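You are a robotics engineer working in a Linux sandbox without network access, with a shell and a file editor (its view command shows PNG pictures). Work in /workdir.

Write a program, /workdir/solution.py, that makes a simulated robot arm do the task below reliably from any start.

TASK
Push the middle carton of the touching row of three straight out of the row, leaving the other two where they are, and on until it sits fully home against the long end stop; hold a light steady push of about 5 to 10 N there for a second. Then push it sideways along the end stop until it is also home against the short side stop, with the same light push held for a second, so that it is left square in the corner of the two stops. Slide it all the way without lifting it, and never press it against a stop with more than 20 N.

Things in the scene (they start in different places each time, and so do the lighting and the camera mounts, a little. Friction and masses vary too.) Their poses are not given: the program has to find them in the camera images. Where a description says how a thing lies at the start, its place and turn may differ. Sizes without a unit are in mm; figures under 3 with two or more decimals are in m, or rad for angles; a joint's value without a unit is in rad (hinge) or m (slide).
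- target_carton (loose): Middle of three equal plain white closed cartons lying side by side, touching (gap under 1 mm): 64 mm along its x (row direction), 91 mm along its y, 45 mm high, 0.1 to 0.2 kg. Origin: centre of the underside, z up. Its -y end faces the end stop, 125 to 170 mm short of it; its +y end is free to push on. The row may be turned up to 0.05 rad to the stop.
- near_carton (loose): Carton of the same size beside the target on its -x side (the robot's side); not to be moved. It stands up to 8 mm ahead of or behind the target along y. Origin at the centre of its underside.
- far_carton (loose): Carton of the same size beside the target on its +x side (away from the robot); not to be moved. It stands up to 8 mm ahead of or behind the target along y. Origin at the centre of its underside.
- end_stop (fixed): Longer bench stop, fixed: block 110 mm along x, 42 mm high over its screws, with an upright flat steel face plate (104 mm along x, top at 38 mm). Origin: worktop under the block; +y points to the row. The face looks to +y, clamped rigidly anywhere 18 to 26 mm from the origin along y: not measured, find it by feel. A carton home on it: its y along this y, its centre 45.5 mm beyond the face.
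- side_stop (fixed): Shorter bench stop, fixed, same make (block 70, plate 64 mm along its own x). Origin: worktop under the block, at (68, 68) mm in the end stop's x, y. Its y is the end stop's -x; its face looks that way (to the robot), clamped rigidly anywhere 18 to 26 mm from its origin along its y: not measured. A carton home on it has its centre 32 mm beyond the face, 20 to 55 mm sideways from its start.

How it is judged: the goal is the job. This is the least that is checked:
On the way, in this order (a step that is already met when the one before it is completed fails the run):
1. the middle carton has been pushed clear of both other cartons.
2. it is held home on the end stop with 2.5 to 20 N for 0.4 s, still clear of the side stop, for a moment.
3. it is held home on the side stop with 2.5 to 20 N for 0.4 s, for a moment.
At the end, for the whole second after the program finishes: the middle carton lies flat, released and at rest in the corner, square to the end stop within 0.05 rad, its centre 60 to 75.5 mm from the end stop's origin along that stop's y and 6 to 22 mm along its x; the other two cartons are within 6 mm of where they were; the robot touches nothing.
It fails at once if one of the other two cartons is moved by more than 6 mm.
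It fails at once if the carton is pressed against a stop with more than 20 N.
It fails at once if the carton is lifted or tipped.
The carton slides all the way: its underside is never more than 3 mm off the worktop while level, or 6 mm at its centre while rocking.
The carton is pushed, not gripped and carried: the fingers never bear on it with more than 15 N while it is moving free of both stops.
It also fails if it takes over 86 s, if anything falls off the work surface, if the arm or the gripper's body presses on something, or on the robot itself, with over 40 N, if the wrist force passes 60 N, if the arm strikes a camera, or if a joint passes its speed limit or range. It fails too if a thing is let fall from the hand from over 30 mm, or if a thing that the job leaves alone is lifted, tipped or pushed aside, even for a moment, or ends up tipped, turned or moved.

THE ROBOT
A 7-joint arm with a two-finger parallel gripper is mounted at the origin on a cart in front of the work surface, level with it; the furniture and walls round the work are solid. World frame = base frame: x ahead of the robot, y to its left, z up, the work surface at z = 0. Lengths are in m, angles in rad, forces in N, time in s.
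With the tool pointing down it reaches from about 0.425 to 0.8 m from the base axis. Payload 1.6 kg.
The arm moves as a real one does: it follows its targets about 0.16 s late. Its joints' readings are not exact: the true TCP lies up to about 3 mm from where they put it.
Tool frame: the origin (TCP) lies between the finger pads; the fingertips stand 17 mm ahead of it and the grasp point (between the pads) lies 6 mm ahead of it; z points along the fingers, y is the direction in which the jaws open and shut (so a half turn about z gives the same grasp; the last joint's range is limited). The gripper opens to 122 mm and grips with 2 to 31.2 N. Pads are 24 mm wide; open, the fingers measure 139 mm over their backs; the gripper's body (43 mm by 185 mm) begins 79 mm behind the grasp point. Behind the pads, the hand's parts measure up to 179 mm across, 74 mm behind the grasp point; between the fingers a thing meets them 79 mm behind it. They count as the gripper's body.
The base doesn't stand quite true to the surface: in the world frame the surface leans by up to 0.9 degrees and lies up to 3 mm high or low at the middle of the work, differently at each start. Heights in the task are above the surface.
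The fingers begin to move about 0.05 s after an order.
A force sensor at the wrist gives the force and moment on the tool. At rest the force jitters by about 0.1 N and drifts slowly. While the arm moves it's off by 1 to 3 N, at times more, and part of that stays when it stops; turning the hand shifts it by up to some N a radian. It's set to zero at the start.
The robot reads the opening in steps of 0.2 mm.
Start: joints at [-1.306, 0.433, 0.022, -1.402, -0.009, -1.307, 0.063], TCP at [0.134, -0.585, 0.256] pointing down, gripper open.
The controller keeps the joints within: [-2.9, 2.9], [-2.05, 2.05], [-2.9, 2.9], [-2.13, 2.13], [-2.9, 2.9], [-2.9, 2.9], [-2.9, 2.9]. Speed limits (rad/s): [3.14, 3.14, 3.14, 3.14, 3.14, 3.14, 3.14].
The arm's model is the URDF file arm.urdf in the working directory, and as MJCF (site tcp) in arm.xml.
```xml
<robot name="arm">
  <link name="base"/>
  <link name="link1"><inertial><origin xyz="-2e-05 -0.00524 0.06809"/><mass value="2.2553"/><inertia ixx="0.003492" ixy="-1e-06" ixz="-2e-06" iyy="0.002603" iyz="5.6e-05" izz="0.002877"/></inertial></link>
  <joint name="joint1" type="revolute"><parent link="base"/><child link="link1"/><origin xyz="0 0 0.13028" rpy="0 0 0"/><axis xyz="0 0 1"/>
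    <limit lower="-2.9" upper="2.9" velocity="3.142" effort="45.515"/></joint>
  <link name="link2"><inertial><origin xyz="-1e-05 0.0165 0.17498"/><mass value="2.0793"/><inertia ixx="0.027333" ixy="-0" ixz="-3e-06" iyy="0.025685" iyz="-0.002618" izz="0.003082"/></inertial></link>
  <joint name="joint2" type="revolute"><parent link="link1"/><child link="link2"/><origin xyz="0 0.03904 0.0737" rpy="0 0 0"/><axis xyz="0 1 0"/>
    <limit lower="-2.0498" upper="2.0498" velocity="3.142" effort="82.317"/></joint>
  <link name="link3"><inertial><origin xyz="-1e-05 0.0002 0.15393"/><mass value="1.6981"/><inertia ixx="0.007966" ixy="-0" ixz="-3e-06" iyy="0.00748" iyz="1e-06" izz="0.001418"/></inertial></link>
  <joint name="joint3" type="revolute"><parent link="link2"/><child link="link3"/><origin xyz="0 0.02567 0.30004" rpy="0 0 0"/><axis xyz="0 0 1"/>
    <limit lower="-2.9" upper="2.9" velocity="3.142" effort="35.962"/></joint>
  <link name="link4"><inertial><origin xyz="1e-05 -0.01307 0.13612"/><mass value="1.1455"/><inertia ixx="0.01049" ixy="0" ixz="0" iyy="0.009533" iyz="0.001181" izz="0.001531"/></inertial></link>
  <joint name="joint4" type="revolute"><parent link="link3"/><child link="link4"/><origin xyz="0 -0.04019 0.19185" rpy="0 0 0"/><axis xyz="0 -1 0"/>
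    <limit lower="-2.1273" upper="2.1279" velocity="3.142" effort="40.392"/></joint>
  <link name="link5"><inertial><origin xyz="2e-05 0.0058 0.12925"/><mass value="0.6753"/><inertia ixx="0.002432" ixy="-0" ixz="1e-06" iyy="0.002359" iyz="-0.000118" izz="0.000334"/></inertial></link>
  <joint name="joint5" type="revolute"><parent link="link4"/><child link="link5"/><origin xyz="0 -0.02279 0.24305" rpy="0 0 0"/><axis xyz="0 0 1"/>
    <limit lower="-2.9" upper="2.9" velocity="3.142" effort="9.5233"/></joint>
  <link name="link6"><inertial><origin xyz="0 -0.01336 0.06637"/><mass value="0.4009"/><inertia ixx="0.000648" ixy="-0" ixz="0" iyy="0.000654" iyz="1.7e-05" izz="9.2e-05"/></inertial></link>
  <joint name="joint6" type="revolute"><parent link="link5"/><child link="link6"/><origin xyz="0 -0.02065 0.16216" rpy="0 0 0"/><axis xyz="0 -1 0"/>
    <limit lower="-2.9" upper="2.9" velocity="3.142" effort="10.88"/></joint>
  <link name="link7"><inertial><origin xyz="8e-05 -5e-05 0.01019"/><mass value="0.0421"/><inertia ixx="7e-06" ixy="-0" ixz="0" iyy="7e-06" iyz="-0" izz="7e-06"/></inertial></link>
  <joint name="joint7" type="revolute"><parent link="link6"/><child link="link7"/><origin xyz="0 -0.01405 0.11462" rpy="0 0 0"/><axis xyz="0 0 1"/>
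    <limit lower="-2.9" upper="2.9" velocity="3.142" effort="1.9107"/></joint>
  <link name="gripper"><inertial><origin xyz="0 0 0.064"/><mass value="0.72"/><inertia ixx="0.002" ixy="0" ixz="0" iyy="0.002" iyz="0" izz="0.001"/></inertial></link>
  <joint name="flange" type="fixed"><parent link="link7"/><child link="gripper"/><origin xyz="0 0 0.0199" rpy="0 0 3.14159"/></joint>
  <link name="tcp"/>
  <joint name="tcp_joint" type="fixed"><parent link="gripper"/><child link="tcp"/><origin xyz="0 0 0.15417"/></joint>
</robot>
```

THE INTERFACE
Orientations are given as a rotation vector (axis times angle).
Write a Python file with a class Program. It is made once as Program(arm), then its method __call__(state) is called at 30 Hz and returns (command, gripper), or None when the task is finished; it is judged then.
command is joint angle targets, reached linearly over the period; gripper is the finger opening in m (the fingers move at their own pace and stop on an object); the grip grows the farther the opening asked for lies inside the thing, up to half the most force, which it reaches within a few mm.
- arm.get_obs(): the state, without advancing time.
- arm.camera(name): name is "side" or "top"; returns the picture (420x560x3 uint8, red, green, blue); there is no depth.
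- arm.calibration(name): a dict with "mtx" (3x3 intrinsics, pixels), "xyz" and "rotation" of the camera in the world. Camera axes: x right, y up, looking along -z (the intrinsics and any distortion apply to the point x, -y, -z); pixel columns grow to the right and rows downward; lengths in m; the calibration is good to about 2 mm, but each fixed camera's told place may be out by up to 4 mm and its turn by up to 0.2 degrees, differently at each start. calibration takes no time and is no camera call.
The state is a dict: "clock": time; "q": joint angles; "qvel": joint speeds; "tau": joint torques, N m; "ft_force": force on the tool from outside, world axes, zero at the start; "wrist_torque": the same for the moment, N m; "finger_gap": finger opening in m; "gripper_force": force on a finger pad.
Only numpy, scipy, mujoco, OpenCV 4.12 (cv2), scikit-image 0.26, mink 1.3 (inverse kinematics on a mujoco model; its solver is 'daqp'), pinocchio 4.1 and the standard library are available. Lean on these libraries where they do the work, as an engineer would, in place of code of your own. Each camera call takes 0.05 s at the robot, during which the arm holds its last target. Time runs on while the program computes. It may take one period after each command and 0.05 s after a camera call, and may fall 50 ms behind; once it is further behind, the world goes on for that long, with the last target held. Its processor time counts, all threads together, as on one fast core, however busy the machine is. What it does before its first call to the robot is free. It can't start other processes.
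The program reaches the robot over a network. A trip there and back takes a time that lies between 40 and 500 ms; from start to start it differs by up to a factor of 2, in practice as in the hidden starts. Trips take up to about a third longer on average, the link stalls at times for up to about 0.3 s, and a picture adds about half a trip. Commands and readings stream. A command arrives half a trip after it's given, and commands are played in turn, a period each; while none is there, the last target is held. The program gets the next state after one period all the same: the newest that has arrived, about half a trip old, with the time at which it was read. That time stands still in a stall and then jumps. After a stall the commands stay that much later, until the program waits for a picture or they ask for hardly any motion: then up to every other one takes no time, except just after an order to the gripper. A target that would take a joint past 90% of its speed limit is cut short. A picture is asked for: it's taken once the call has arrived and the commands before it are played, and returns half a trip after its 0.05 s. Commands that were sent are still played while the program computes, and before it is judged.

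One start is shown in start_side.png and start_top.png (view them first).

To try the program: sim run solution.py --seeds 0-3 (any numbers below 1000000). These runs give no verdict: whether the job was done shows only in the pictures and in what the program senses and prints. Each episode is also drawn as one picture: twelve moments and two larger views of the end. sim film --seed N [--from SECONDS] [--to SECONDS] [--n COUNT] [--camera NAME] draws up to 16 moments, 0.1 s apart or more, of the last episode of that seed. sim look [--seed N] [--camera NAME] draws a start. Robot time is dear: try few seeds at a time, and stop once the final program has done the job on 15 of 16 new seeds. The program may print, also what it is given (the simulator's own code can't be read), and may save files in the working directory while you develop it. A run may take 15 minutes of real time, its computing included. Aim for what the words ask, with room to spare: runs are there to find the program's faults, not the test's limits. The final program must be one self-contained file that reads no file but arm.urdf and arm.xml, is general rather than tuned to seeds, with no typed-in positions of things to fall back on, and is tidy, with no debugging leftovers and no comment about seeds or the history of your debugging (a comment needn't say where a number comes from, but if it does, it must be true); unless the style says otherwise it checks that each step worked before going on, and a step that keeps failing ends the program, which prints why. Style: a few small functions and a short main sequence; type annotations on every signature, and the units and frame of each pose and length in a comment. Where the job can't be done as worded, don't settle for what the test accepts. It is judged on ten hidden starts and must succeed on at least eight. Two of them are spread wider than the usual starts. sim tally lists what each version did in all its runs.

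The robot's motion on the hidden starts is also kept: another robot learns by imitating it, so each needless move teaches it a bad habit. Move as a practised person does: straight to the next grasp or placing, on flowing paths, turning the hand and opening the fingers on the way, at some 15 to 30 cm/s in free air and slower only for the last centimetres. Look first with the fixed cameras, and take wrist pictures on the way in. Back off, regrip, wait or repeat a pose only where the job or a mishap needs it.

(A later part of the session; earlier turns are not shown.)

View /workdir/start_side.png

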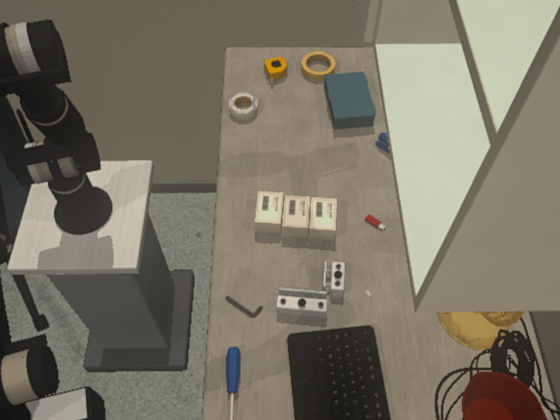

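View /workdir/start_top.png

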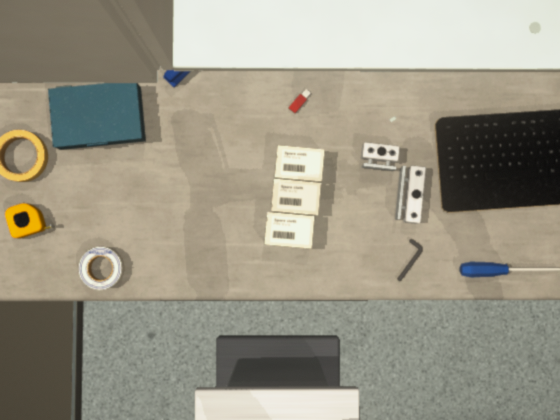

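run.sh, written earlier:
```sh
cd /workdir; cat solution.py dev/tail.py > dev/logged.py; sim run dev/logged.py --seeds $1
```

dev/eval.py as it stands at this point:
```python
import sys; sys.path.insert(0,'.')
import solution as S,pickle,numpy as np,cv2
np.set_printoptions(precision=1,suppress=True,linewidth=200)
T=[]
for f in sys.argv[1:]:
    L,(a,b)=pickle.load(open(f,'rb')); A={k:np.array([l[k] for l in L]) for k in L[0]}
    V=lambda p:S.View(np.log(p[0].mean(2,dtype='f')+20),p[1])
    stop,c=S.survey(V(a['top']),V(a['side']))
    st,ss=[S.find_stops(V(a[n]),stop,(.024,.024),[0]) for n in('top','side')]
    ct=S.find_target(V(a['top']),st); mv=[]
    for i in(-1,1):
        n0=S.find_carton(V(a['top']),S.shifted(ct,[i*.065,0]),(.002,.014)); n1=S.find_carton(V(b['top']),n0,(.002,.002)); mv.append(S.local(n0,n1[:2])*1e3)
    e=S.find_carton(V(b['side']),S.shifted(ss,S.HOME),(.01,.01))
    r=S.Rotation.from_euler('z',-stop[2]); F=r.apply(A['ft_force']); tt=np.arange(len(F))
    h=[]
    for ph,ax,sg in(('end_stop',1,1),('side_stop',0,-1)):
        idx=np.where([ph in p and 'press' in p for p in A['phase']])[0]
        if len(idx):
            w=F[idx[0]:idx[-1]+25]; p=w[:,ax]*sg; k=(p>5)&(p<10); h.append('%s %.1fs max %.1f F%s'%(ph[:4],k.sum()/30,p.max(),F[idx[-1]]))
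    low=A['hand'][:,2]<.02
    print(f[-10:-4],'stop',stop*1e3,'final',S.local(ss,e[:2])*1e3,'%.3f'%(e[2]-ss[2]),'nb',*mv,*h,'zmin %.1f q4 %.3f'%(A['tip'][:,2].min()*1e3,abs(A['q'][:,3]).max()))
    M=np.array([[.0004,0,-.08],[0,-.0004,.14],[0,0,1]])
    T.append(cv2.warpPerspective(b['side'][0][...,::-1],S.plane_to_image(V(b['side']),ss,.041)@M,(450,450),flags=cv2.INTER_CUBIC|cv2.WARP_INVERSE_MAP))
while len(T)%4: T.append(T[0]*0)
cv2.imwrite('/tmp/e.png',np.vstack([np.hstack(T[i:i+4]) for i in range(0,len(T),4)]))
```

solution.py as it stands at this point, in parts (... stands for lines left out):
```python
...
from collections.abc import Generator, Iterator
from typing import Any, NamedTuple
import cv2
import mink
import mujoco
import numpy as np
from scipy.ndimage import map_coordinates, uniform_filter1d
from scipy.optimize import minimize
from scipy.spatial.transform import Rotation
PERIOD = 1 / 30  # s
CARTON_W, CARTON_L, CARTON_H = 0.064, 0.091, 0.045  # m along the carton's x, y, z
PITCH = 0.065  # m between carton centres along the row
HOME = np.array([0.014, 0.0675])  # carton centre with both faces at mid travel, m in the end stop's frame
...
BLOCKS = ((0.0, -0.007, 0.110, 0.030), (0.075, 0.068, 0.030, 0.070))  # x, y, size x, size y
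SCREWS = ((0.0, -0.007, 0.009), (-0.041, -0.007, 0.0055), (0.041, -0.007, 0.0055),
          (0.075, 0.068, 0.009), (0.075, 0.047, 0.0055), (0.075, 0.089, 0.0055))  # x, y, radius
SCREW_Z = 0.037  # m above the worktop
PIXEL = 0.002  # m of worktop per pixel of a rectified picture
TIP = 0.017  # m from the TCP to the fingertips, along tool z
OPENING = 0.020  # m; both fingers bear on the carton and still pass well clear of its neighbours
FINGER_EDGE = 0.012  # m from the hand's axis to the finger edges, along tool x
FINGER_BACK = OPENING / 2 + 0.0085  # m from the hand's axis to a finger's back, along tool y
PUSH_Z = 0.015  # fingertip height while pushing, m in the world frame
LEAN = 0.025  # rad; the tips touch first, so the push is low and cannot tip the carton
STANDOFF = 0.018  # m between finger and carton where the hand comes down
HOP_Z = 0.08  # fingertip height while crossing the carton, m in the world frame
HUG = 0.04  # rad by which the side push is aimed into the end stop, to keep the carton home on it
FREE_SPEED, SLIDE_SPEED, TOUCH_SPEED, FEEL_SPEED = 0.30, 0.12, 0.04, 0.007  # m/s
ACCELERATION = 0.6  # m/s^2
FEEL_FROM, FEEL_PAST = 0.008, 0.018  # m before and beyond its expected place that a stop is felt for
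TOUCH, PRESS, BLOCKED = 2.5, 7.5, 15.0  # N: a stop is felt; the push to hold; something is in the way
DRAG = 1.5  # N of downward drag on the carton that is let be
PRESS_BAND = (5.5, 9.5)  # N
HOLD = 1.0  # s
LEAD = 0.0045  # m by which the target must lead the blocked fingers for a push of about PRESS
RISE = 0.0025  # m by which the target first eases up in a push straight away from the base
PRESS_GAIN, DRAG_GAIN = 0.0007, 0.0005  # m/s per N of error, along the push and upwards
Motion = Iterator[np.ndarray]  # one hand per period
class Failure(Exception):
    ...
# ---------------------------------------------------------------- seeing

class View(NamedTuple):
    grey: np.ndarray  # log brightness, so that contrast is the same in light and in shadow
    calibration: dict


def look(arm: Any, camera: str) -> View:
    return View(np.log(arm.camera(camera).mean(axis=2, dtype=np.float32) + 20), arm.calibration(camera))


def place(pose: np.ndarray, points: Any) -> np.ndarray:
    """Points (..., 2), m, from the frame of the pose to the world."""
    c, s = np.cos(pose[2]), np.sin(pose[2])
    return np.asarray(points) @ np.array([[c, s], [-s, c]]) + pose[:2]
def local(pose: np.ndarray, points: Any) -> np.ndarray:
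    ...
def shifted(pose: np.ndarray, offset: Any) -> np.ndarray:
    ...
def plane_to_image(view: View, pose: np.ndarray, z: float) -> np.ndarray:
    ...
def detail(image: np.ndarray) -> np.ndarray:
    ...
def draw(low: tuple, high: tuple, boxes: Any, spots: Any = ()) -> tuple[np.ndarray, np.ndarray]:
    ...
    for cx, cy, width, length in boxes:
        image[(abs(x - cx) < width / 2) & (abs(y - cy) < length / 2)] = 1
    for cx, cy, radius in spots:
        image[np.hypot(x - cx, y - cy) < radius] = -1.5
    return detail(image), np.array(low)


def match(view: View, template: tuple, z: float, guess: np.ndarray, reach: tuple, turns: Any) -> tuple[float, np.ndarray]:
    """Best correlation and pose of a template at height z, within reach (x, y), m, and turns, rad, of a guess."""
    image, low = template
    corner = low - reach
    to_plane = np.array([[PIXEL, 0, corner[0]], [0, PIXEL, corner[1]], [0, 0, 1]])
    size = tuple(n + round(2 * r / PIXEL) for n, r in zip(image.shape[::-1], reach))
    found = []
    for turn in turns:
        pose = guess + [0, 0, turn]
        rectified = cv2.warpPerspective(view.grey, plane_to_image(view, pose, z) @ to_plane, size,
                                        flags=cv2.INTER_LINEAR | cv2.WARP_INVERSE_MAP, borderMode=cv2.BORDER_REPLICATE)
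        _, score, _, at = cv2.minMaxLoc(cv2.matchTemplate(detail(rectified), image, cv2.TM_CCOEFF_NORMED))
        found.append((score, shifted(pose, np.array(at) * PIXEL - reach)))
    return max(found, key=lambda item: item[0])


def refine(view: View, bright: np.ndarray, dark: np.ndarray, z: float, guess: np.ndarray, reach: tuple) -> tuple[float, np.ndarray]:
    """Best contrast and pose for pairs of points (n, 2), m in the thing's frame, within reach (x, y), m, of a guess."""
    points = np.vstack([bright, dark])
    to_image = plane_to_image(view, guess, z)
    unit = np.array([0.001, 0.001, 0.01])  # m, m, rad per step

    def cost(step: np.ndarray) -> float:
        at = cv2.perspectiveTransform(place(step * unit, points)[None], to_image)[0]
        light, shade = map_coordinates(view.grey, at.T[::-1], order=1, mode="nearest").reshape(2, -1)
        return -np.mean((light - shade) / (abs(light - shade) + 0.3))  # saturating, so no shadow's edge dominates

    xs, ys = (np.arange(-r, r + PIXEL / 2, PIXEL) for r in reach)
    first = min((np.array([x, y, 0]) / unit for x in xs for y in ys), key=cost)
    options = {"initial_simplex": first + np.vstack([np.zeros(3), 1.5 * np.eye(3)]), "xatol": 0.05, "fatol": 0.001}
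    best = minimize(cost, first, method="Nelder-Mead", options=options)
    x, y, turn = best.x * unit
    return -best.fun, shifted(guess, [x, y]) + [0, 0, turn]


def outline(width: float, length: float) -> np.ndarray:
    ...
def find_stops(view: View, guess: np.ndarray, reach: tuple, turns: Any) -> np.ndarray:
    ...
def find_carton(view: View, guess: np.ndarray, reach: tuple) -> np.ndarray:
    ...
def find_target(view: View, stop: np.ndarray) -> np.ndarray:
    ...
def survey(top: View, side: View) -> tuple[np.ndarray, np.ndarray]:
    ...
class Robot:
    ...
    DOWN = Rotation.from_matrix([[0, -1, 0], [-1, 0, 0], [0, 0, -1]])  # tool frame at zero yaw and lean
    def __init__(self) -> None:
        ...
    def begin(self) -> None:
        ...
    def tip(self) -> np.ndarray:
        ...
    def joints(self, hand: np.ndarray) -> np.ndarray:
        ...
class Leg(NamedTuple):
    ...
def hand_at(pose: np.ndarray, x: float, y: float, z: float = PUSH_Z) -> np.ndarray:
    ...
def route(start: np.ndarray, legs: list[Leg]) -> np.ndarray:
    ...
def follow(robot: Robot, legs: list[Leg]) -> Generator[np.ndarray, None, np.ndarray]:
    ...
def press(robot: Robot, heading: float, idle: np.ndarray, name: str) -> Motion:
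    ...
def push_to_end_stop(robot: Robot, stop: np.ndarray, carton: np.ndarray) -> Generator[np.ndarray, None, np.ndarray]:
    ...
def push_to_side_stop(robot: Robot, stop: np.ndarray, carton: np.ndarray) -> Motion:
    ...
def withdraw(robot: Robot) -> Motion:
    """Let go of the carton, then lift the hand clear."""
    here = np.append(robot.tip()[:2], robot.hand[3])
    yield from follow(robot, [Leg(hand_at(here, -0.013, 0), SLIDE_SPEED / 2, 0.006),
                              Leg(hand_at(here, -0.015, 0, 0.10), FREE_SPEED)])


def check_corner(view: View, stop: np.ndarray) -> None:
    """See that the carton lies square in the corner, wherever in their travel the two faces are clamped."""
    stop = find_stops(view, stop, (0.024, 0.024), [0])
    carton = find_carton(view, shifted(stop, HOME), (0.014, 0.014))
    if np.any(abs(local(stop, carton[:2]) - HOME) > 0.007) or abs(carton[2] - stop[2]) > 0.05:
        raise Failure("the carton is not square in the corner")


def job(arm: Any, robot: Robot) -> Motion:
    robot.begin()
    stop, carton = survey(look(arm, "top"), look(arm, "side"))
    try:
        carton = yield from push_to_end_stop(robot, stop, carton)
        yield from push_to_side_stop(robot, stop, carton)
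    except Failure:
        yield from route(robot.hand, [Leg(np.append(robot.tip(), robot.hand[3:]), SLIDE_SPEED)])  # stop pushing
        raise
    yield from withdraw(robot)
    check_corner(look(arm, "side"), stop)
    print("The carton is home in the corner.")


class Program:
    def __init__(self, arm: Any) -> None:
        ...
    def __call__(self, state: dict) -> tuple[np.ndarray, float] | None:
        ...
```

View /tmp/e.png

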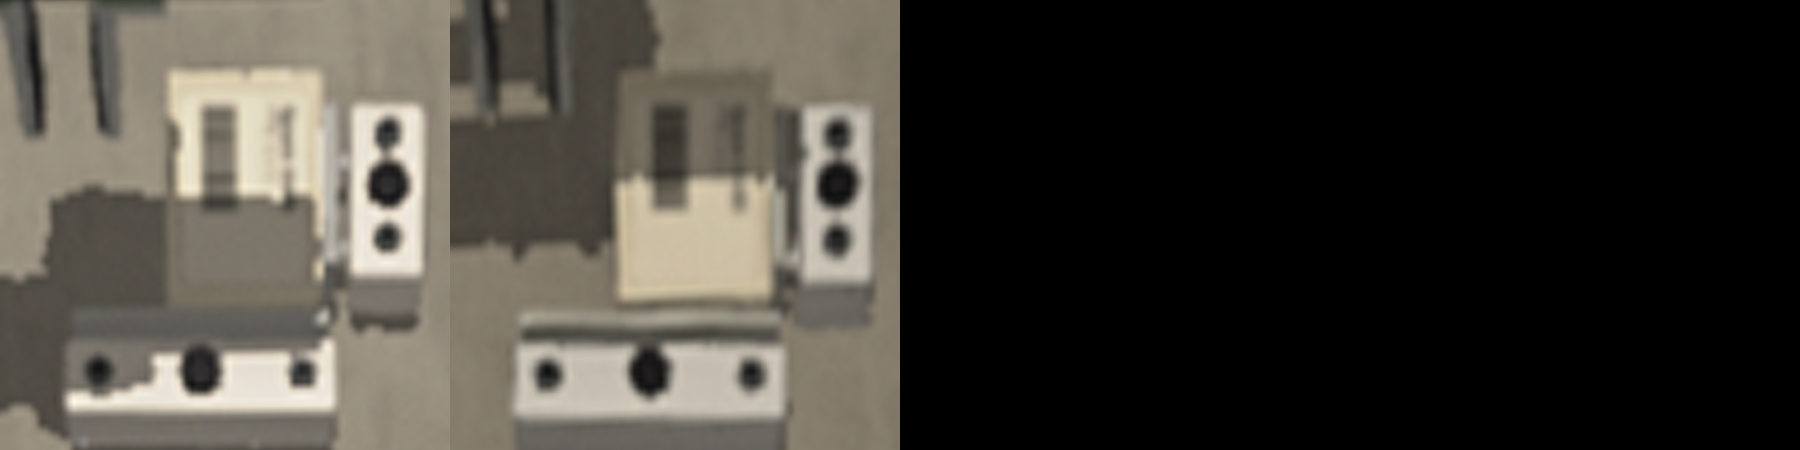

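```bash
cd /workdir; python - <<'E'
s=open('solution.py').read()
def rep(a,b):
    global s
    assert a in s,a
    s=s.replace(a,b)
a=s.index('def match(');b=s.index('def refine(')
s=s[:a]+'''def rectify(view: View, pose: np.ndarray, z: float, low: Any, size: tuple) -> np.ndarray:
    """Detail of the plane at height z seen from above: size (x, y) pixels from a low corner, m in the pose's frame."""
    to_plane = np.array([[PIXEL, 0, low[0]], [0, PIXEL, low[1]], [0, 0, 1]])
    return detail(cv2.warpPerspective(view.grey, plane_to_image(view, pose, z) @ to_plane, size,
                                      flags=cv2.INTER_LINEAR | cv2.WARP_INVERSE_MAP, borderMode=cv2.BORDER_REPLICATE))


def match(view: View, template: tuple, z: float, guess: np.ndarray, reach: tuple,
          turns: Any) -> tuple[float, np.ndarray]:
    """Best correlation and pose of a template at height z, within reach (x, y), m, and turns, rad, of a guess."""
    image, low = template
    size = tuple(n + round(2 * r / PIXEL) for n, r in zip(image.shape[::-1], reach))
    found = []
    for turn in turns:
        pose = guess + [0, 0, turn]
        scores = cv2.matchTemplate(rectify(view, pose, z, low - reach, size), image, cv2.TM_CCOEFF_NORMED)
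        _, score, _, at = cv2.minMaxLoc(scores)
        found.append((score, shifted(pose, np.array(at) * PIXEL - reach)))
    return max(found, key=lambda item: item[0])


'''+s[b:]
rep('guess: np.ndarray, reach: tuple) -> tuple[float, np.ndarray]:','guess: np.ndarray,\n           reach: tuple) -> tuple[float, np.ndarray]:')
a=s.index('def check_corner(');b=s.index('def job(')
s=s[:a]+'''def check_corner(before: View, after: View, stop: np.ndarray) -> None:
    """See that the carton, known by the look of its top before the job, lies square in the corner."""
    stop = find_stops(before, stop, (0.024, 0.024), [0])
    low = np.array([-0.028, -0.040])  # m in the carton's frame
    top = rectify(before, find_target(before, stop), CARTON_H, low, (29, 46)), low
    _, guess = match(after, top, CARTON_H, shifted(stop, HOME), (0.02, 0.02), np.linspace(-0.1, 0.1, 5))
    carton = find_carton(after, guess, (0, 0))
    # Either face may be clamped 4 mm from mid travel; the rest allows for the camera.
    if np.any(abs(local(stop, carton[:2]) - HOME) > 0.007) or abs(carton[2] - stop[2]) > 0.05:
        raise Failure("the carton does not appear square in the corner")


'''+s[b:]
rep('    stop, carton = survey(look(arm, "top"), look(arm, "side"))','    top, side = look(arm, "top"), look(arm, "side")\n    stop, carton = survey(top, side)')
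rep('check_corner(look(arm, "side"), stop)','check_corner(side, look(arm, "side"), stop)')
rep('Leg(hand_at(here, -0.013, 0)','Leg(hand_at(here, -0.013, 0, robot.hand[2])')
open('solution.py','w').write(s)
t=open('dev/eval.py').read()
t=t.replace("e=S.find_carton(V(b['side']),S.shifted(ss,S.HOME),(.01,.01))","""low=np.array([-.028,-.04]); tp=S.rectify(V(a['side']),S.find_target(V(a['side']),ss),.045,low,(29,46)),low
    sc,g=S.match(V(b['side']),tp,.045,S.shifted(ss,S.HOME),(.02,.02),np.linspace(-.1,.1,5)); e=S.find_carton(V(b['side']),g,(0,0)); print('%.2f'%sc,(e-g)*1e3,end=' ')""")
open('dev/eval.py','w').write(t)
E
python dev/eval.py $(ls logs/*|tail -n +2) | cut -c1-130
```

```text
0.69 [-0.2  0.2  6.5] 794.29 stop [ 554.9 -207.3  105.3] final [15.8 69.7] 0.006 nb [ 0.4 -0.1] [-0.8  0. ] end_ 3.7s max 7.2 F[-0
0.81 [ -0.2  -0.  -13.2] 798.52 stop [ 528.7 -172.6  -97.6] final [13.8 67.5] -0.013 nb [0.3 0. ] [-0.5 -0. ] end_ 4.0s max 7.4 F[
0.55 [ -0.2   0.4 -44.6] 960.07 stop [ 582.5 -176.5   19.8] final [10.1 63.7] 0.005 nb [0.4 0. ] [-0.6 -0.1] end_ 1.6s max 7.4 F[-
0.79 [ -1.7  -0.1 -15.3] 962.16 stop [ 494.9 -126.8 -105.7] final [10.4 67.2] -0.015 nb [0.2 0.3] [-0.4 -0. ] end_ 1.7s max 7.2 F[
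0.62 [  0.5  -1.7 -11.8] 962.21 stop [ 533.2  -46.  -101.8] final [18.7 64.1] 0.038 nb [-0.1  0.1] [-0.5  0. ] end_ 1.7s max 7.0 F
0.61 [ -1.8  -1.6 -36.9] 962.80 stop [543.  -59.4 -62. ] final [16.3 66. ] 0.013 nb [0.2 0.2] [-0.5  0. ] end_ 1.7s max 6.9 F[1.2 
0.78 [ 5.  -0.6 11.9] 079.99 stop [ 506.3 -225.7 -117.6] final [23.1 63.5] 0.012 nb [0.1 0. ] [-0.6 -0. ] end_ 1.6s max 7.7 F[-0.1
0.62 [ 0.5 -0.3  3.8] 080.78 stop [ 533.2  -46.  -101.8] final [18.6 65.4] 0.054 nb [0.1 0.1] [-0.5  0. ] end_ 1.7s max 7.1 F[0.7
```

```bash
cd /workdir; python - <<'E'
s=open('solution.py').read()
def rep(a,b):
    global s
    assert a in s,a
    s=s.replace(a,b)
a=s.index('    _, guess = match(after');b=s.index('def job(')
s=s[:a]+'''    score, carton = match(after, top, CARTON_H, shifted(stop, HOME), (0.02, 0.02), [0])
    # Either face may be clamped 4 mm from mid travel; the rest allows for the camera.
    if score < 0.35 or np.any(abs(local(stop, carton[:2]) - HOME) > 0.007):
        raise Failure("the carton was not seen in the corner")


'''+s[b:]
rep('lies square in the corner."""','lies in the corner."""')
rep('''def look(arm: Any, camera: str) -> View:
''','''def look(arm: Any, camera: str) -> View:
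    """Take a picture with the named camera."""
''')
open('solution.py','w').write(s)
t=open('dev/eval.py').read()
t=t.replace("np.linspace(-.1,.1,5)); e=S.find_carton(V(b['side']),g,(0,0)); print('%.2f'%sc,(e-g)*1e3,end=' ')","[0]); e=g; e[2]=S.find_carton(V(b['side']),g,(0,0))[2]; print('%.2f'%sc,end=' ')")
open('dev/eval.py','w').write(t)
E
python dev/eval.py $(ls logs/*|tail -n +2) | cut -c1-80; cat solution.py; sh dev/run.sh 100-107 2>&1| grep -v drawn;  python dev/eval.py $(ls logs/*|tail -8)
```

View /tmp/e.png

```text
0.69 794.29 stop [ 554.9 -207.3  105.3] final [16.  69.5] 0.006 nb [ 0.4 -0.1] [
0.81 798.52 stop [ 528.7 -172.6  -97.6] final [14.  67.5] -0.013 nb [0.3 0. ] [-
0.55 960.07 stop [ 582.5 -176.5   19.8] final [10.  63.5] 0.006 nb [0.4 0. ] [-0
0.79 962.16 stop [ 494.9 -126.8 -105.7] final [12.  67.5] -0.015 nb [0.2 0.3] [-
0.60 962.21 stop [ 533.2  -46.  -101.8] final [18.  63.5] -0.014 nb [-0.1  0.1] 
0.59 962.80 stop [543.  -59.4 -62. ] final [18.  67.5] 0.012 nb [0.2 0.2] [-0.5 
0.78 079.99 stop [ 506.3 -225.7 -117.6] final [18.  63.5] 0.012 nb [0.1 0. ] [-0
0.61 080.78 stop [ 533.2  -46.  -101.8] final [18.  63.5] -0.013 nb [0.1 0.1] [-
"""Push the middle carton out of its row, home on the end stop, then home on the side stop.

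Lengths are in m, angles in rad, forces in N and times in s throughout.
A "pose" is (x, y, yaw) of a thing on the worktop, in the world frame.
A "hand" is (x, y, z, yaw, lean): the point midway between the fingertips in the world frame, the
turn of the jaw axis from world x, and how far the fingertips lean towards the corner of the stops.
"""
from collections.abc import Generator, Iterator
from typing import Any, NamedTuple

import cv2
import mink
import mujoco
import numpy as np
from scipy.ndimage import map_coordinates, uniform_filter1d
from scipy.optimize import minimize
from scipy.spatial.transform import Rotation

PERIOD = 1 / 30  # s

CARTON_W, CARTON_L, CARTON_H = 0.064, 0.091, 0.045  # m along the carton's x, y, z
PITCH = 0.065  # m between carton centres along the row
HOME = np.array([0.014, 0.0675])  # carton centre with both faces at mid travel, m in the end stop's frame
# Both stops seen from above, m in the end stop's frame.
BLOCKS = ((0.0, -0.007, 0.110, 0.030), (0.075, 0.068, 0.030, 0.070))  # x, y, size x, size y
SCREWS = ((0.0, -0.007, 0.009), (-0.041, -0.007, 0.0055), (0.041, -0.007, 0.0055),
          (0.075, 0.068, 0.009), (0.075, 0.047, 0.0055), (0.075, 0.089, 0.0055))  # x, y, radius
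SCREW_Z = 0.037  # m above the worktop
PIXEL = 0.002  # m of worktop per pixel of a rectified picture

TIP = 0.017  # m from the TCP to the fingertips, along tool z
OPENING = 0.020  # m; both fingers bear on the carton and still pass well clear of its neighbours
FINGER_EDGE = 0.012  # m from the hand's axis to the finger edges, along tool x
FINGER_BACK = OPENING / 2 + 0.0085  # m from the hand's axis to a finger's back, along tool y
PUSH_Z = 0.015  # fingertip height while pushing, m in the world frame
LEAN = 0.025  # rad; the tips touch first, so the push is low and cannot tip the carton
STANDOFF = 0.018  # m between finger and carton where the hand comes down
HOP_Z = 0.08  # fingertip height while crossing the carton, m in the world frame
HUG = 0.04  # rad by which the side push is aimed into the end stop, to keep the carton home on it

FREE_SPEED, SLIDE_SPEED, TOUCH_SPEED, FEEL_SPEED = 0.30, 0.12, 0.04, 0.007  # m/s
ACCELERATION = 0.6  # m/s^2
FEEL_FROM, FEEL_PAST = 0.008, 0.018  # m before and beyond its expected place that a stop is felt for
TOUCH, PRESS, BLOCKED = 2.5, 7.5, 15.0  # N: a stop is felt; the push to hold; something is in the way
DRAG = 1.5  # N of downward drag on the carton that is let be
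PRESS_BAND = (5.5, 9.5)  # N
HOLD = 1.0  # s
LEAD = 0.0045  # m by which the target must lead the blocked fingers for a push of about PRESS
RISE = 0.0025  # m by which the target first eases up in a push straight away from the base
PRESS_GAIN, DRAG_GAIN = 0.0007, 0.0005  # m/s per N of error, along the push and upwards

Motion = Iterator[np.ndarray]  # one hand per period


class Failure(Exception):
    """A step did not work; the message says why."""


# ---------------------------------------------------------------- seeing

class View(NamedTuple):
    grey: np.ndarray  # log brightness, so that contrast is the same in light and in shadow
    calibration: dict


def look(arm: Any, camera: str) -> View:
    """Take a picture with the named camera."""
    return View(np.log(arm.camera(camera).mean(axis=2, dtype=np.float32) + 20), arm.calibration(camera))


def place(pose: np.ndarray, points: Any) -> np.ndarray:
    """Points (..., 2), m, from the frame of the pose to the world."""
    c, s = np.cos(pose[2]), np.sin(pose[2])
    return np.asarray(points) @ np.array([[c, s], [-s, c]]) + pose[:2]


def local(pose: np.ndarray, points: Any) -> np.ndarray:
    """Points (..., 2), m, from the world to the frame of the pose."""
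    c, s = np.cos(pose[2]), np.sin(pose[2])
    return (np.asarray(points) - pose[:2]) @ np.array([[c, -s], [s, c]])


def shifted(pose: np.ndarray, offset: Any) -> np.ndarray:
    """The pose moved by an offset (x, y), m in its own frame."""
    return np.append(place(pose, offset), pose[2])


def plane_to_image(view: View, pose: np.ndarray, z: float) -> np.ndarray:
    """Homography to pixels from (x, y), m in the frame of the pose, at world height z."""
    cal = view.calibration
    plane = Rotation.from_euler("z", pose[2]).as_matrix()
    plane[:, 2] = np.array([pose[0], pose[1], z]) - cal["xyz"]
    return cal["mtx"] @ np.diag([1, -1, -1]) @ Rotation.from_rotvec(cal["rotation"]).as_matrix().T @ plane


def detail(image: np.ndarray) -> np.ndarray:
    """The image without its noise and its broad shading."""
    return cv2.GaussianBlur(image, (0, 0), 0.8) - cv2.blur(image, (9, 9))


def draw(low: tuple, high: tuple, boxes: Any, spots: Any = ()) -> tuple[np.ndarray, np.ndarray]:
    """Template of bright boxes and dark spots between two corners, and its low corner; m in the thing's frame."""
    x, y = np.meshgrid(*(np.arange(a, b + PIXEL / 2, PIXEL) for a, b in zip(low, high)))
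    image = np.zeros(x.shape, np.float32)
    for cx, cy, width, length in boxes:
        image[(abs(x - cx) < width / 2) & (abs(y - cy) < length / 2)] = 1
    for cx, cy, radius in spots:
        image[np.hypot(x - cx, y - cy) < radius] = -1.5
    return detail(image), np.array(low)


def rectify(view: View, pose: np.ndarray, z: float, low: Any, size: tuple) -> np.ndarray:
    """Detail of the plane at height z seen from above: size (x, y) pixels from a low corner, m in the pose's frame."""
    to_plane = np.array([[PIXEL, 0, low[0]], [0, PIXEL, low[1]], [0, 0, 1]])
    return detail(cv2.warpPerspective(view.grey, plane_to_image(view, pose, z) @ to_plane, size,
                                      flags=cv2.INTER_LINEAR | cv2.WARP_INVERSE_MAP, borderMode=cv2.BORDER_REPLICATE))


def match(view: View, template: tuple, z: float, guess: np.ndarray, reach: tuple,
          turns: Any) -> tuple[float, np.ndarray]:
    """Best correlation and pose of a template at height z, within reach (x, y), m, and turns, rad, of a guess."""
    image, low = template
    size = tuple(n + round(2 * r / PIXEL) for n, r in zip(image.shape[::-1], reach))
    found = []
    for turn in turns:
        pose = guess + [0, 0, turn]
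        scores = cv2.matchTemplate(rectify(view, pose, z, low - reach, size), image, cv2.TM_CCOEFF_NORMED)
        _, score, _, at = cv2.minMaxLoc(scores)
        found.append((score, shifted(pose, np.array(at) * PIXEL - reach)))
    return max(found, key=lambda item: item[0])


def refine(view: View, bright: np.ndarray, dark: np.ndarray, z: float, guess: np.ndarray,
           reach: tuple) -> tuple[float, np.ndarray]:
    """Best contrast and pose for pairs of points (n, 2), m in the thing's frame, within reach (x, y), m, of a guess."""
    points = np.vstack([bright, dark])
    to_image = plane_to_image(view, guess, z)
    unit = np.array([0.001, 0.001, 0.01])  # m, m, rad per step

    def cost(step: np.ndarray) -> float:
        at = cv2.perspectiveTransform(place(step * unit, points)[None], to_image)[0]
        light, shade = map_coordinates(view.grey, at.T[::-1], order=1, mode="nearest").reshape(2, -1)
        return -np.mean((light - shade) / (abs(light - shade) + 0.3))  # saturating, so no shadow's edge dominates

    xs, ys = (np.arange(-r, r + PIXEL / 2, PIXEL) for r in reach)
    first = min((np.array([x, y, 0]) / unit for x in xs for y in ys), key=cost)
    options = {"initial_simplex": first + np.vstack([np.zeros(3), 1.5 * np.eye(3)]), "xatol": 0.05, "fatol": 0.001}
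    best = minimize(cost, first, method="Nelder-Mead", options=options)
    x, y, turn = best.x * unit
    return -best.fun, shifted(guess, [x, y]) + [0, 0, turn]


def outline(width: float, length: float) -> np.ndarray:
    """Points (n, 2), m, along the sides of a rectangle round the origin."""
    t = np.linspace(-0.4, 0.4, 20)[:, None]
    return np.vstack([t * [width, 0] + [0, side * length] for side in (-0.5, 0.5)]
                     + [t * [0, length] + [side * width, 0] for side in (-0.5, 0.5)])


def find_stops(view: View, guess: np.ndarray, reach: tuple, turns: Any) -> np.ndarray:
    """Pose of the end stop, from the two bright blocks and their six dark screws."""
    score, pose = match(view, draw((-0.06, -0.026), (0.094, 0.108), BLOCKS, SCREWS), SCREW_Z, guess, reach, turns)
    if score < 0.35:
        raise Failure("the stops were not found in the picture")
    angles = np.linspace(0, 2 * np.pi, 16, endpoint=False)
    circle = np.c_[np.cos(angles), np.sin(angles)]
    around, within = (np.vstack([circle * (r + rim) + [x, y] for x, y, r in SCREWS]) for rim in (0.002, -0.002))
    return refine(view, around, within, SCREW_Z, pose, (0.002, 0.002))[1]


def find_carton(view: View, guess: np.ndarray, reach: tuple) -> np.ndarray:
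    """Pose of one carton within reach (x, y), m, of a guess, from the edges of its top."""
    inside, outside = outline(CARTON_W - 0.005, CARTON_L - 0.004), outline(CARTON_W + 0.001, CARTON_L + 0.004)
    contrast, pose = refine(view, inside, outside, CARTON_H, guess, reach)
    if contrast < 0.15:
        raise Failure("no carton was seen where one should be")
    return pose


def find_target(view: View, stop: np.ndarray) -> np.ndarray:
    """Pose of the middle carton, searched for where the row can lie in front of the end stop."""
    boxes = [(i * PITCH, 0, CARTON_W - 0.002, CARTON_L) for i in (-1, 0, 1)]
    score, row = match(view, draw((-0.11, -0.06), (0.11, 0.06), boxes), CARTON_H,
                       shifted(stop, HOME + [-0.0375, 0.1475]), (0.05, 0.07), np.linspace(-0.09, 0.09, 7))
    if score < 0.3:
        raise Failure("the row of cartons was not found in the picture")
    cartons = np.array([find_carton(view, shifted(row, box[:2]), (0.004, 0.014)) for box in boxes])
    return np.append(cartons[1, :2], np.median(cartons[:, 2]))


def survey(top: View, side: View) -> tuple[np.ndarray, np.ndarray]:
    """Poses of the end stop and the middle carton, averaged over the cameras to even out their mounting errors."""
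    below_camera = np.append(top.calibration["xyz"][:2], 0.0)
    stop = find_stops(top, below_camera, (0.3, 0.4), np.linspace(-0.4, 0.4, 11))
    stops = np.array([stop, find_stops(side, stop, (0.024, 0.024), [0])])
    cartons = np.array([find_target(top, stops[0]), find_target(side, stops[1])])
    if np.any(abs(cartons[0] - cartons[1]) > [0.02, 0.025, 0.05]):
        raise Failure("the two cameras disagree on where the middle carton is")
    return stops.mean(axis=0), cartons.mean(axis=0)


# ---------------------------------------------------------------- moving

class Robot:
    """The newest state, the hand last commanded, and the kinematics between hands and joints."""

    DOWN = Rotation.from_matrix([[0, -1, 0], [-1, 0, 0], [0, 0, -1]])  # tool frame at zero yaw and lean

    def __init__(self) -> None:
        model = mujoco.MjModel.from_xml_path("arm.xml")
        model.site("tcp").pos[2] += TIP
        self.commanded, self.measured = mink.Configuration(model), mink.Configuration(model)
        self.reach = mink.FrameTask("tcp", "site", position_cost=1.0, orientation_cost=[0.03, 0.03, 0.3])
        self.elbow_up = mink.PostureTask(model, cost=[0, 0, 0.1, 0, 0, 0, 0], gain=0.02)
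        self.elbow_up.set_target(np.zeros(model.nq))
        self.limits = [mink.ConfigurationLimit(model, min_distance_from_limits=0.03)]
        self.state: dict = {}
        self.hand = np.zeros(5)

    def begin(self) -> None:
        """Start commanding from where the arm stands."""
        self.commanded.update(self.state["q"])
        tool = self.commanded.get_transform_frame_to_world("tcp", "site").as_matrix()
        self.hand = np.array([*tool[:3, 3], np.arctan2(-tool[1, 1], -tool[0, 1]), 0.0])

    def tip(self) -> np.ndarray:
        """Where the joint readings put the point between the fingertips, m in the world frame."""
        self.measured.update(self.state["q"])
        return self.measured.get_transform_frame_to_world("tcp", "site").translation()

    def joints(self, hand: np.ndarray) -> np.ndarray:
        """Joint targets that take the arm on to this hand."""
        self.hand = hand
        turn = Rotation.from_euler("z", hand[3]) * Rotation.from_rotvec([-hand[4], -hand[4], 0]) * self.DOWN
        self.reach.set_target(mink.SE3.from_rotation_and_translation(mink.SO3.from_matrix(turn.as_matrix()), hand[:3]))
        for _ in range(2):
            step = mink.solve_ik(self.commanded, [self.reach, self.elbow_up], 1.0, "daqp", 1e-6, limits=self.limits)
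            self.commanded.integrate_inplace(step, 1.0)
        return self.commanded.q.copy()


class Leg(NamedTuple):
    hand: np.ndarray  # where the leg ends
    speed: float  # m/s
    rounding: float = 0.0  # m cut off either side of the corner at its end


def hand_at(pose: np.ndarray, x: float, y: float, z: float = PUSH_Z) -> np.ndarray:
    """The hand square to a pose, at (x, y), m in its frame, and world height z."""
    return np.array([*place(pose, [x, y]), z, pose[2], LEAN])


def route(start: np.ndarray, legs: list[Leg]) -> np.ndarray:
    """Hands (n, 5), one per period, along legs with rounded corners, from rest to rest."""
    corners = [start] + [leg.hand for leg in legs]
    t = np.linspace(0, 1, 40)[:, None]
    points, speeds = [start[None]], [[legs[0].speed]]
    for before, leg, after in zip(corners, legs, legs[1:]):
        a, b = (leg.hand + (end - leg.hand) * min(leg.rounding / np.linalg.norm((end - leg.hand)[:3]), 0.5)
                for end in (before, after.hand))
        points.append((1 - t) ** 2 * a + 2 * t * (1 - t) * leg.hand + t ** 2 * b)
        speeds.append(np.linspace(leg.speed, after.speed, len(t)))
    points, speeds = np.vstack(points + [corners[-1]]), np.concatenate(speeds + [[legs[-1].speed]])
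    along = np.append(0, np.cumsum(np.linalg.norm(np.diff(points[:, :3], axis=0), axis=1)))
    s, ds = np.linspace(0, along[-1], int(along[-1] / 0.0005) + 3, retstep=True)
    points = np.column_stack([np.interp(s, along, column) for column in points.T])
    bend = np.linalg.norm(np.gradient(np.gradient(points[:, :3], ds, axis=0), ds, axis=0), axis=1)
    squared = np.minimum(np.interp(s, along, speeds) ** 2, ACCELERATION / (bend + 1e-6))
    squared[[0, -1]] = 0
    gain = 2 * ACCELERATION * s
    squared = np.minimum.accumulate(squared - gain) + gain
    squared = np.minimum.accumulate((squared + gain)[::-1])[::-1] - gain
    speed = np.sqrt(np.maximum(squared, 0))
    times = np.append(0, np.cumsum(2 * ds / (speed[1:] + speed[:-1])))
    ticks = np.arange(-PERIOD, times[-1] + 3 * PERIOD, PERIOD)
    hands = np.column_stack([np.interp(ticks, times, column) for column in points.T])
    return uniform_filter1d(hands, 5, axis=0, mode="nearest")


def follow(robot: Robot, legs: list[Leg]) -> Generator[np.ndarray, None, np.ndarray]:
    """Move along the legs; returns the wrist force over the last half second, N in world axes."""
    forces = []
    for hand in route(robot.hand, legs):
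        forces.append(robot.state["ft_force"])
        if np.linalg.norm(np.mean(forces[-3:], axis=0)) > BLOCKED:
            raise Failure("the hand ran into something")
        yield hand
    return np.median(forces[-15:], axis=0)


def press(robot: Robot, heading: float, idle: np.ndarray, name: str) -> Motion:
    """Creep along a world heading, rad, until the carton is home on the named stop, and hold the light push.

    idle is the wrist force while the carton slides freely, N in world axes. The target leads the measured
    fingers by only a few mm, so the arm's own give bounds the force however late the readings come.
    Pushing outwards, the arm also gives downwards; the target eases up so that the fingers' friction does not
    pin the carton to the worktop, which would take the push in place of the stop.
    """
    start, direction = robot.hand, np.array([np.cos(heading), np.sin(heading), 0.0])
    outwards = max(direction[:2] @ start[:2] / np.linalg.norm(start[:2]), 0.0)
    lead, rise = LEAD, RISE * outwards  # m
    offset = np.zeros(2)  # m from the start, along the push and upwards
    touched = False
    began = held_since = before = robot.state["clock"]
    while before - held_since < HOLD:
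        now, force = robot.state["clock"], robot.state["ft_force"] - idle
        push, drag, reached = -force @ direction, force[2], (robot.tip() - start[:3]) @ direction
        if reached > FEEL_FROM + FEEL_PAST:
            raise Failure(f"the carton did not meet the {name}")
        if now - began > 12:
            raise Failure(f"no steady push could be held on the {name}")
        if not (PRESS_BAND[0] < push < PRESS_BAND[1] and drag < 3 * DRAG):
            held_since = now
        touched = push > (TOUCH / 2 if touched else TOUCH)
        if touched:
            dt = min(now - before, PERIOD)
            lead = min(lead + PRESS_GAIN * (PRESS - push) * dt, 2 * LEAD)
            rise = np.clip(rise + DRAG_GAIN * (drag - DRAG) * dt, 0.0, 2 * RISE)
            goal = [reached + lead + rise, rise]  # easing up also eases the push, so the lead grows with it
        else:
            goal = [max(offset[0], reached + LEAD), 0.0]
        offset += np.clip(goal - offset, -FEEL_SPEED * PERIOD, FEEL_SPEED * PERIOD)
        before = now
        yield start + [*(offset[0] * direction[:2]), offset[1], 0, 0]


# ---------------------------------------------------------------- the job

def push_to_end_stop(robot: Robot, stop: np.ndarray, carton: np.ndarray) -> Generator[np.ndarray, None, np.ndarray]:
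    """Swing in behind the carton, push it out of the row and home; returns its pose there."""
    behind = CARTON_L / 2 + FINGER_EDGE
    travel = (local(stop, carton[:2])[1] - HOME[1]) / np.cos(carton[2] - stop[2])
    arrival = np.append(place(carton, [0, -travel]), stop[2])
    above = hand_at(carton, 0, behind + STANDOFF, 0.115)
    swing = (robot.hand + above) / 2  # pushed outwards, so that the path goes round the base
    swing[:2] *= 1.05 * (np.linalg.norm(robot.hand[:2]) + np.linalg.norm(above[:2])) / 2 / np.linalg.norm(swing[:2])
    idle = yield from follow(robot, [
        Leg(swing, FREE_SPEED, 0.25),
        Leg(above, FREE_SPEED, 0.06),
        Leg(hand_at(carton, 0, behind + STANDOFF), FREE_SPEED / 2, 0.01),
        Leg(hand_at(carton, 0, behind - 0.008), TOUCH_SPEED, 0.003),
        Leg(hand_at(carton, 0, behind - CARTON_L - 0.01), SLIDE_SPEED, 0.003),  # clear of the row: now square up
        Leg(hand_at(arrival, 0, behind + FEEL_FROM + 0.004), SLIDE_SPEED / 2, 0.001),
        Leg(hand_at(arrival, 0, behind + FEEL_FROM), FEEL_SPEED)])
    yield from press(robot, stop[2] - np.pi / 2, idle, "end stop")
    return shifted(arrival, [0, local(arrival, robot.tip()[:2])[1] - behind])


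def push_to_side_stop(robot: Robot, stop: np.ndarray, carton: np.ndarray) -> Motion:
    """Hop over the carton's corner and push it along the end stop and home, with the back of a finger."""
    released = CARTON_L / 2 + FINGER_EDGE + 0.010
    beside = -CARTON_W / 2 - FINGER_BACK
    feel = beside + HOME[0] - local(stop, carton[:2])[0] - FEEL_FROM
    down = beside - STANDOFF
    idle = yield from follow(robot, [
        Leg(hand_at(carton, 0, released), TOUCH_SPEED, 0.003),
        Leg(hand_at(carton, 0, released, HOP_Z), FREE_SPEED, 0.03),
        Leg(hand_at(carton, down, HUG * (feel - down), HOP_Z), FREE_SPEED, 0.03),
        Leg(hand_at(carton, down, HUG * (feel - down)), FREE_SPEED / 2, 0.008),
        Leg(hand_at(carton, feel - 0.004, HUG * 0.004), TOUCH_SPEED, 0.001),
        Leg(hand_at(carton, feel, 0), FEEL_SPEED)])
    yield from press(robot, stop[2] - HUG, idle, "side stop")


def withdraw(robot: Robot) -> Motion:
    """Let go of the carton, then lift the hand clear."""
    here = np.append(robot.tip()[:2], robot.hand[3])
    yield from follow(robot, [Leg(hand_at(here, -0.013, 0, robot.hand[2]), SLIDE_SPEED / 2, 0.006),
                              Leg(hand_at(here, -0.015, 0, 0.10), FREE_SPEED)])


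def check_corner(before: View, after: View, stop: np.ndarray) -> None:
    """See that the carton, known by the look of its top before the job, lies in the corner."""
    stop = find_stops(before, stop, (0.024, 0.024), [0])
    low = np.array([-0.028, -0.040])  # m in the carton's frame
    top = rectify(before, find_target(before, stop), CARTON_H, low, (29, 46)), low
    score, carton = match(after, top, CARTON_H, shifted(stop, HOME), (0.02, 0.02), [0])
    # Either face may be clamped 4 mm from mid travel; the rest allows for the camera.
    if score < 0.35 or np.any(abs(local(stop, carton[:2]) - HOME) > 0.007):
        raise Failure("the carton was not seen in the corner")


def job(arm: Any, robot: Robot) -> Motion:
    robot.begin()
    top, side = look(arm, "top"), look(arm, "side")
    stop, carton = survey(top, side)
    try:
        carton = yield from push_to_end_stop(robot, stop, carton)
        yield from push_to_side_stop(robot, stop, carton)
    except Failure:
        yield from route(robot.hand, [Leg(np.append(robot.tip(), robot.hand[3:]), SLIDE_SPEED)])  # stop pushing
        raise
    yield from withdraw(robot)
    check_corner(side, look(arm, "side"), stop)
    print("The carton is home in the corner.")


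class Program:
    def __init__(self, arm: Any) -> None:
        cv2.setNumThreads(1)
        self.robot = Robot()
        self.motion = job(arm, self.robot)

    def __call__(self, state: dict) -> tuple[np.ndarray, float] | None:
        self.robot.state = state
        try:
            return self.robot.joints(next(self.motion)), OPENING
        except StopIteration:
            return None
        except Failure as failure:
            print(f"Stopped: {failure}.")
            return None
seed 100: ran (20.3 s, 0.09 s of it while the program computed)
  peaks (forces smoothed over 0.04 s; joint_speed as a share of its limit): {'wrist_N': 10.27, 'joint_speed': 0.22}
  printed:
    The carton is home in the corner.
    /workdir/logs/1799220175.18.pkl
seed 101: ran (21.78 s, 0.1 s of it while the program computed)
  peaks (forces smoothed over 0.04 s; joint_speed as a share of its limit): {'wrist_N': 9.63, 'joint_speed': 0.21}
  printed:
    The carton is home in the corner.
    /workdir/logs/1799220174.80.pkl
seed 102: ran (21.57 s, 0.1 s of it while the program computed)
  peaks (forces smoothed over 0.04 s; joint_speed as a share of its limit): {'wrist_N': 10.13, 'joint_speed': 0.23}
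  printed:
    The carton is home in the corner.
    /workdir/logs/1799220173.70.pkl
seed 103: ran (24.22 s, 0.1 s of it while the program computed)
  peaks (forces smoothed over 0.04 s; joint_speed as a share of its limit): {'wrist_N': 10.1, 'joint_speed': 0.21}
  printed:
    The carton is home in the corner.
    /workdir/logs/1799220179.26.pkl
seed 104: ran (23.07 s, 0.1 s of it while the program computed)
  peaks (forces smoothed over 0.04 s; joint_speed as a share of its limit): {'wrist_N': 10.07, 'joint_speed': 0.21}
  printed:
    The carton is home in the corner.
    /workdir/logs/1799220198.19.pkl
seed 105: ran (21.23 s, 0.11 s of it while the program computed)
  peaks (forces smoothed over 0.04 s; joint_speed as a share of its limit): {'wrist_N': 10.68, 'joint_speed': 0.22}
  printed:
    The carton is home in the corner.
    /workdir/logs/1799220199.35.pkl
seed 106: ran (23.93 s, 0.1 s of it while the program computed)
  peaks (forces smoothed over 0.04 s; joint_speed as a share of its limit): {'wrist_N': 9.49, 'joint_speed': 0.22}
  printed:
    The carton is home in the corner.
    /workdir/logs/1799220199.44.pkl
seed 107: ran (22.28 s, 0.11 s of it while the program computed)
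  peaks (forces smoothed over 0.04 s; joint_speed as a share of its limit): {'wrist_N': 9.9, 'joint_speed': 0.25}
  printed:
    The carton is home in the corner.
    /workdir/logs/1799220200.64.pkl
8 run
0.81 173.70 stop [ 516.7 -146.9  -49.4] final [18.  71.5] -0.020 nb [-0.1 -0.2] [-0.7 -0. ] end_ 1.7s max 7.8 F[ 0.3  7.7 -0.4] side 2.1s max 8.5 F[-8.   1.7  0.8] zmin 11.7 q4 2.097
0.72 174.80 stop [ 560.4 -102.6   25.4] final [16.  67.5] -0.005 nb [ 0.2 -0.5] [-0.8 -0. ] end_ 1.7s max 7.9 F[0.1 7.6 0.5] side 1.9s max 9.5 F[-9.   1.2  1.8] zmin 11.4 q4 2.009
0.72 175.18 stop [ 537.7 -221.5 -108.7] final [10.  73.5] 0.009 nb [0.3 0. ] [-0.7 -0. ] end_ 1.6s max 7.7 F[-0.3  7.5  2.4] side 2.1s max 9.0 F[-8.7  1.3  1.6] zmin 11.5 q4 2.020
0.68 179.26 stop [ 556.  -258.3   86.6] final [18.  65.5] -0.009 nb [0.4 0.2] [-0.4  0. ] end_ 1.7s max 8.5 F[0.7 8.3 1.4] side 2.2s max 8.3 F[-8.   3.5  1.1] zmin 13.8 q4 1.934
0.61 198.19 stop [ 548.7 -129.9  -90.8] final [16.  67.5] -0.029 nb [ 0.3 -0.1] [-0.6  0. ] end_ 1.6s max 7.1 F[0.5 6.9 0.1] side 1.9s max 9.2 F[-9.   1.8  1.8] zmin 11.3 q4 2.031
0.71 199.35 stop [ 524.3 -179.    -2.2] final [14.  71.5] -0.001 nb [0.2 0. ] [-0.8 -0. ] end_ 1.8s max 8.1 F[-0.2  7.8  1.8] side 2.1s max 8.5 F[-7.9  1.8  0.4] zmin 12.2 q4 2.082
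0.72 199.44 stop [ 561.  -211.    -9.5] final [16.  63.5] 0.002 nb [0.6 0.1] [-0.3 -0.2] end_ 2.5s max 9.0 F[-0.   8.9  2.5] side 2.1s max 8.3 F[-8.2  1.9  1.3] zmin 11.8 q4 2.004
0.84 200.64 stop [ 538.2 -239.9   58.2] final [12.  65.5] -0.006 nb [ 0.3 -0. ] [-0.7  0. ] end_ 1.7s max 8.2 F[-0.1  8.   3. ] side 1.9s max 8.0 F[-7.6  1.8  2.5] zmin 14.4 q4 2.043
```

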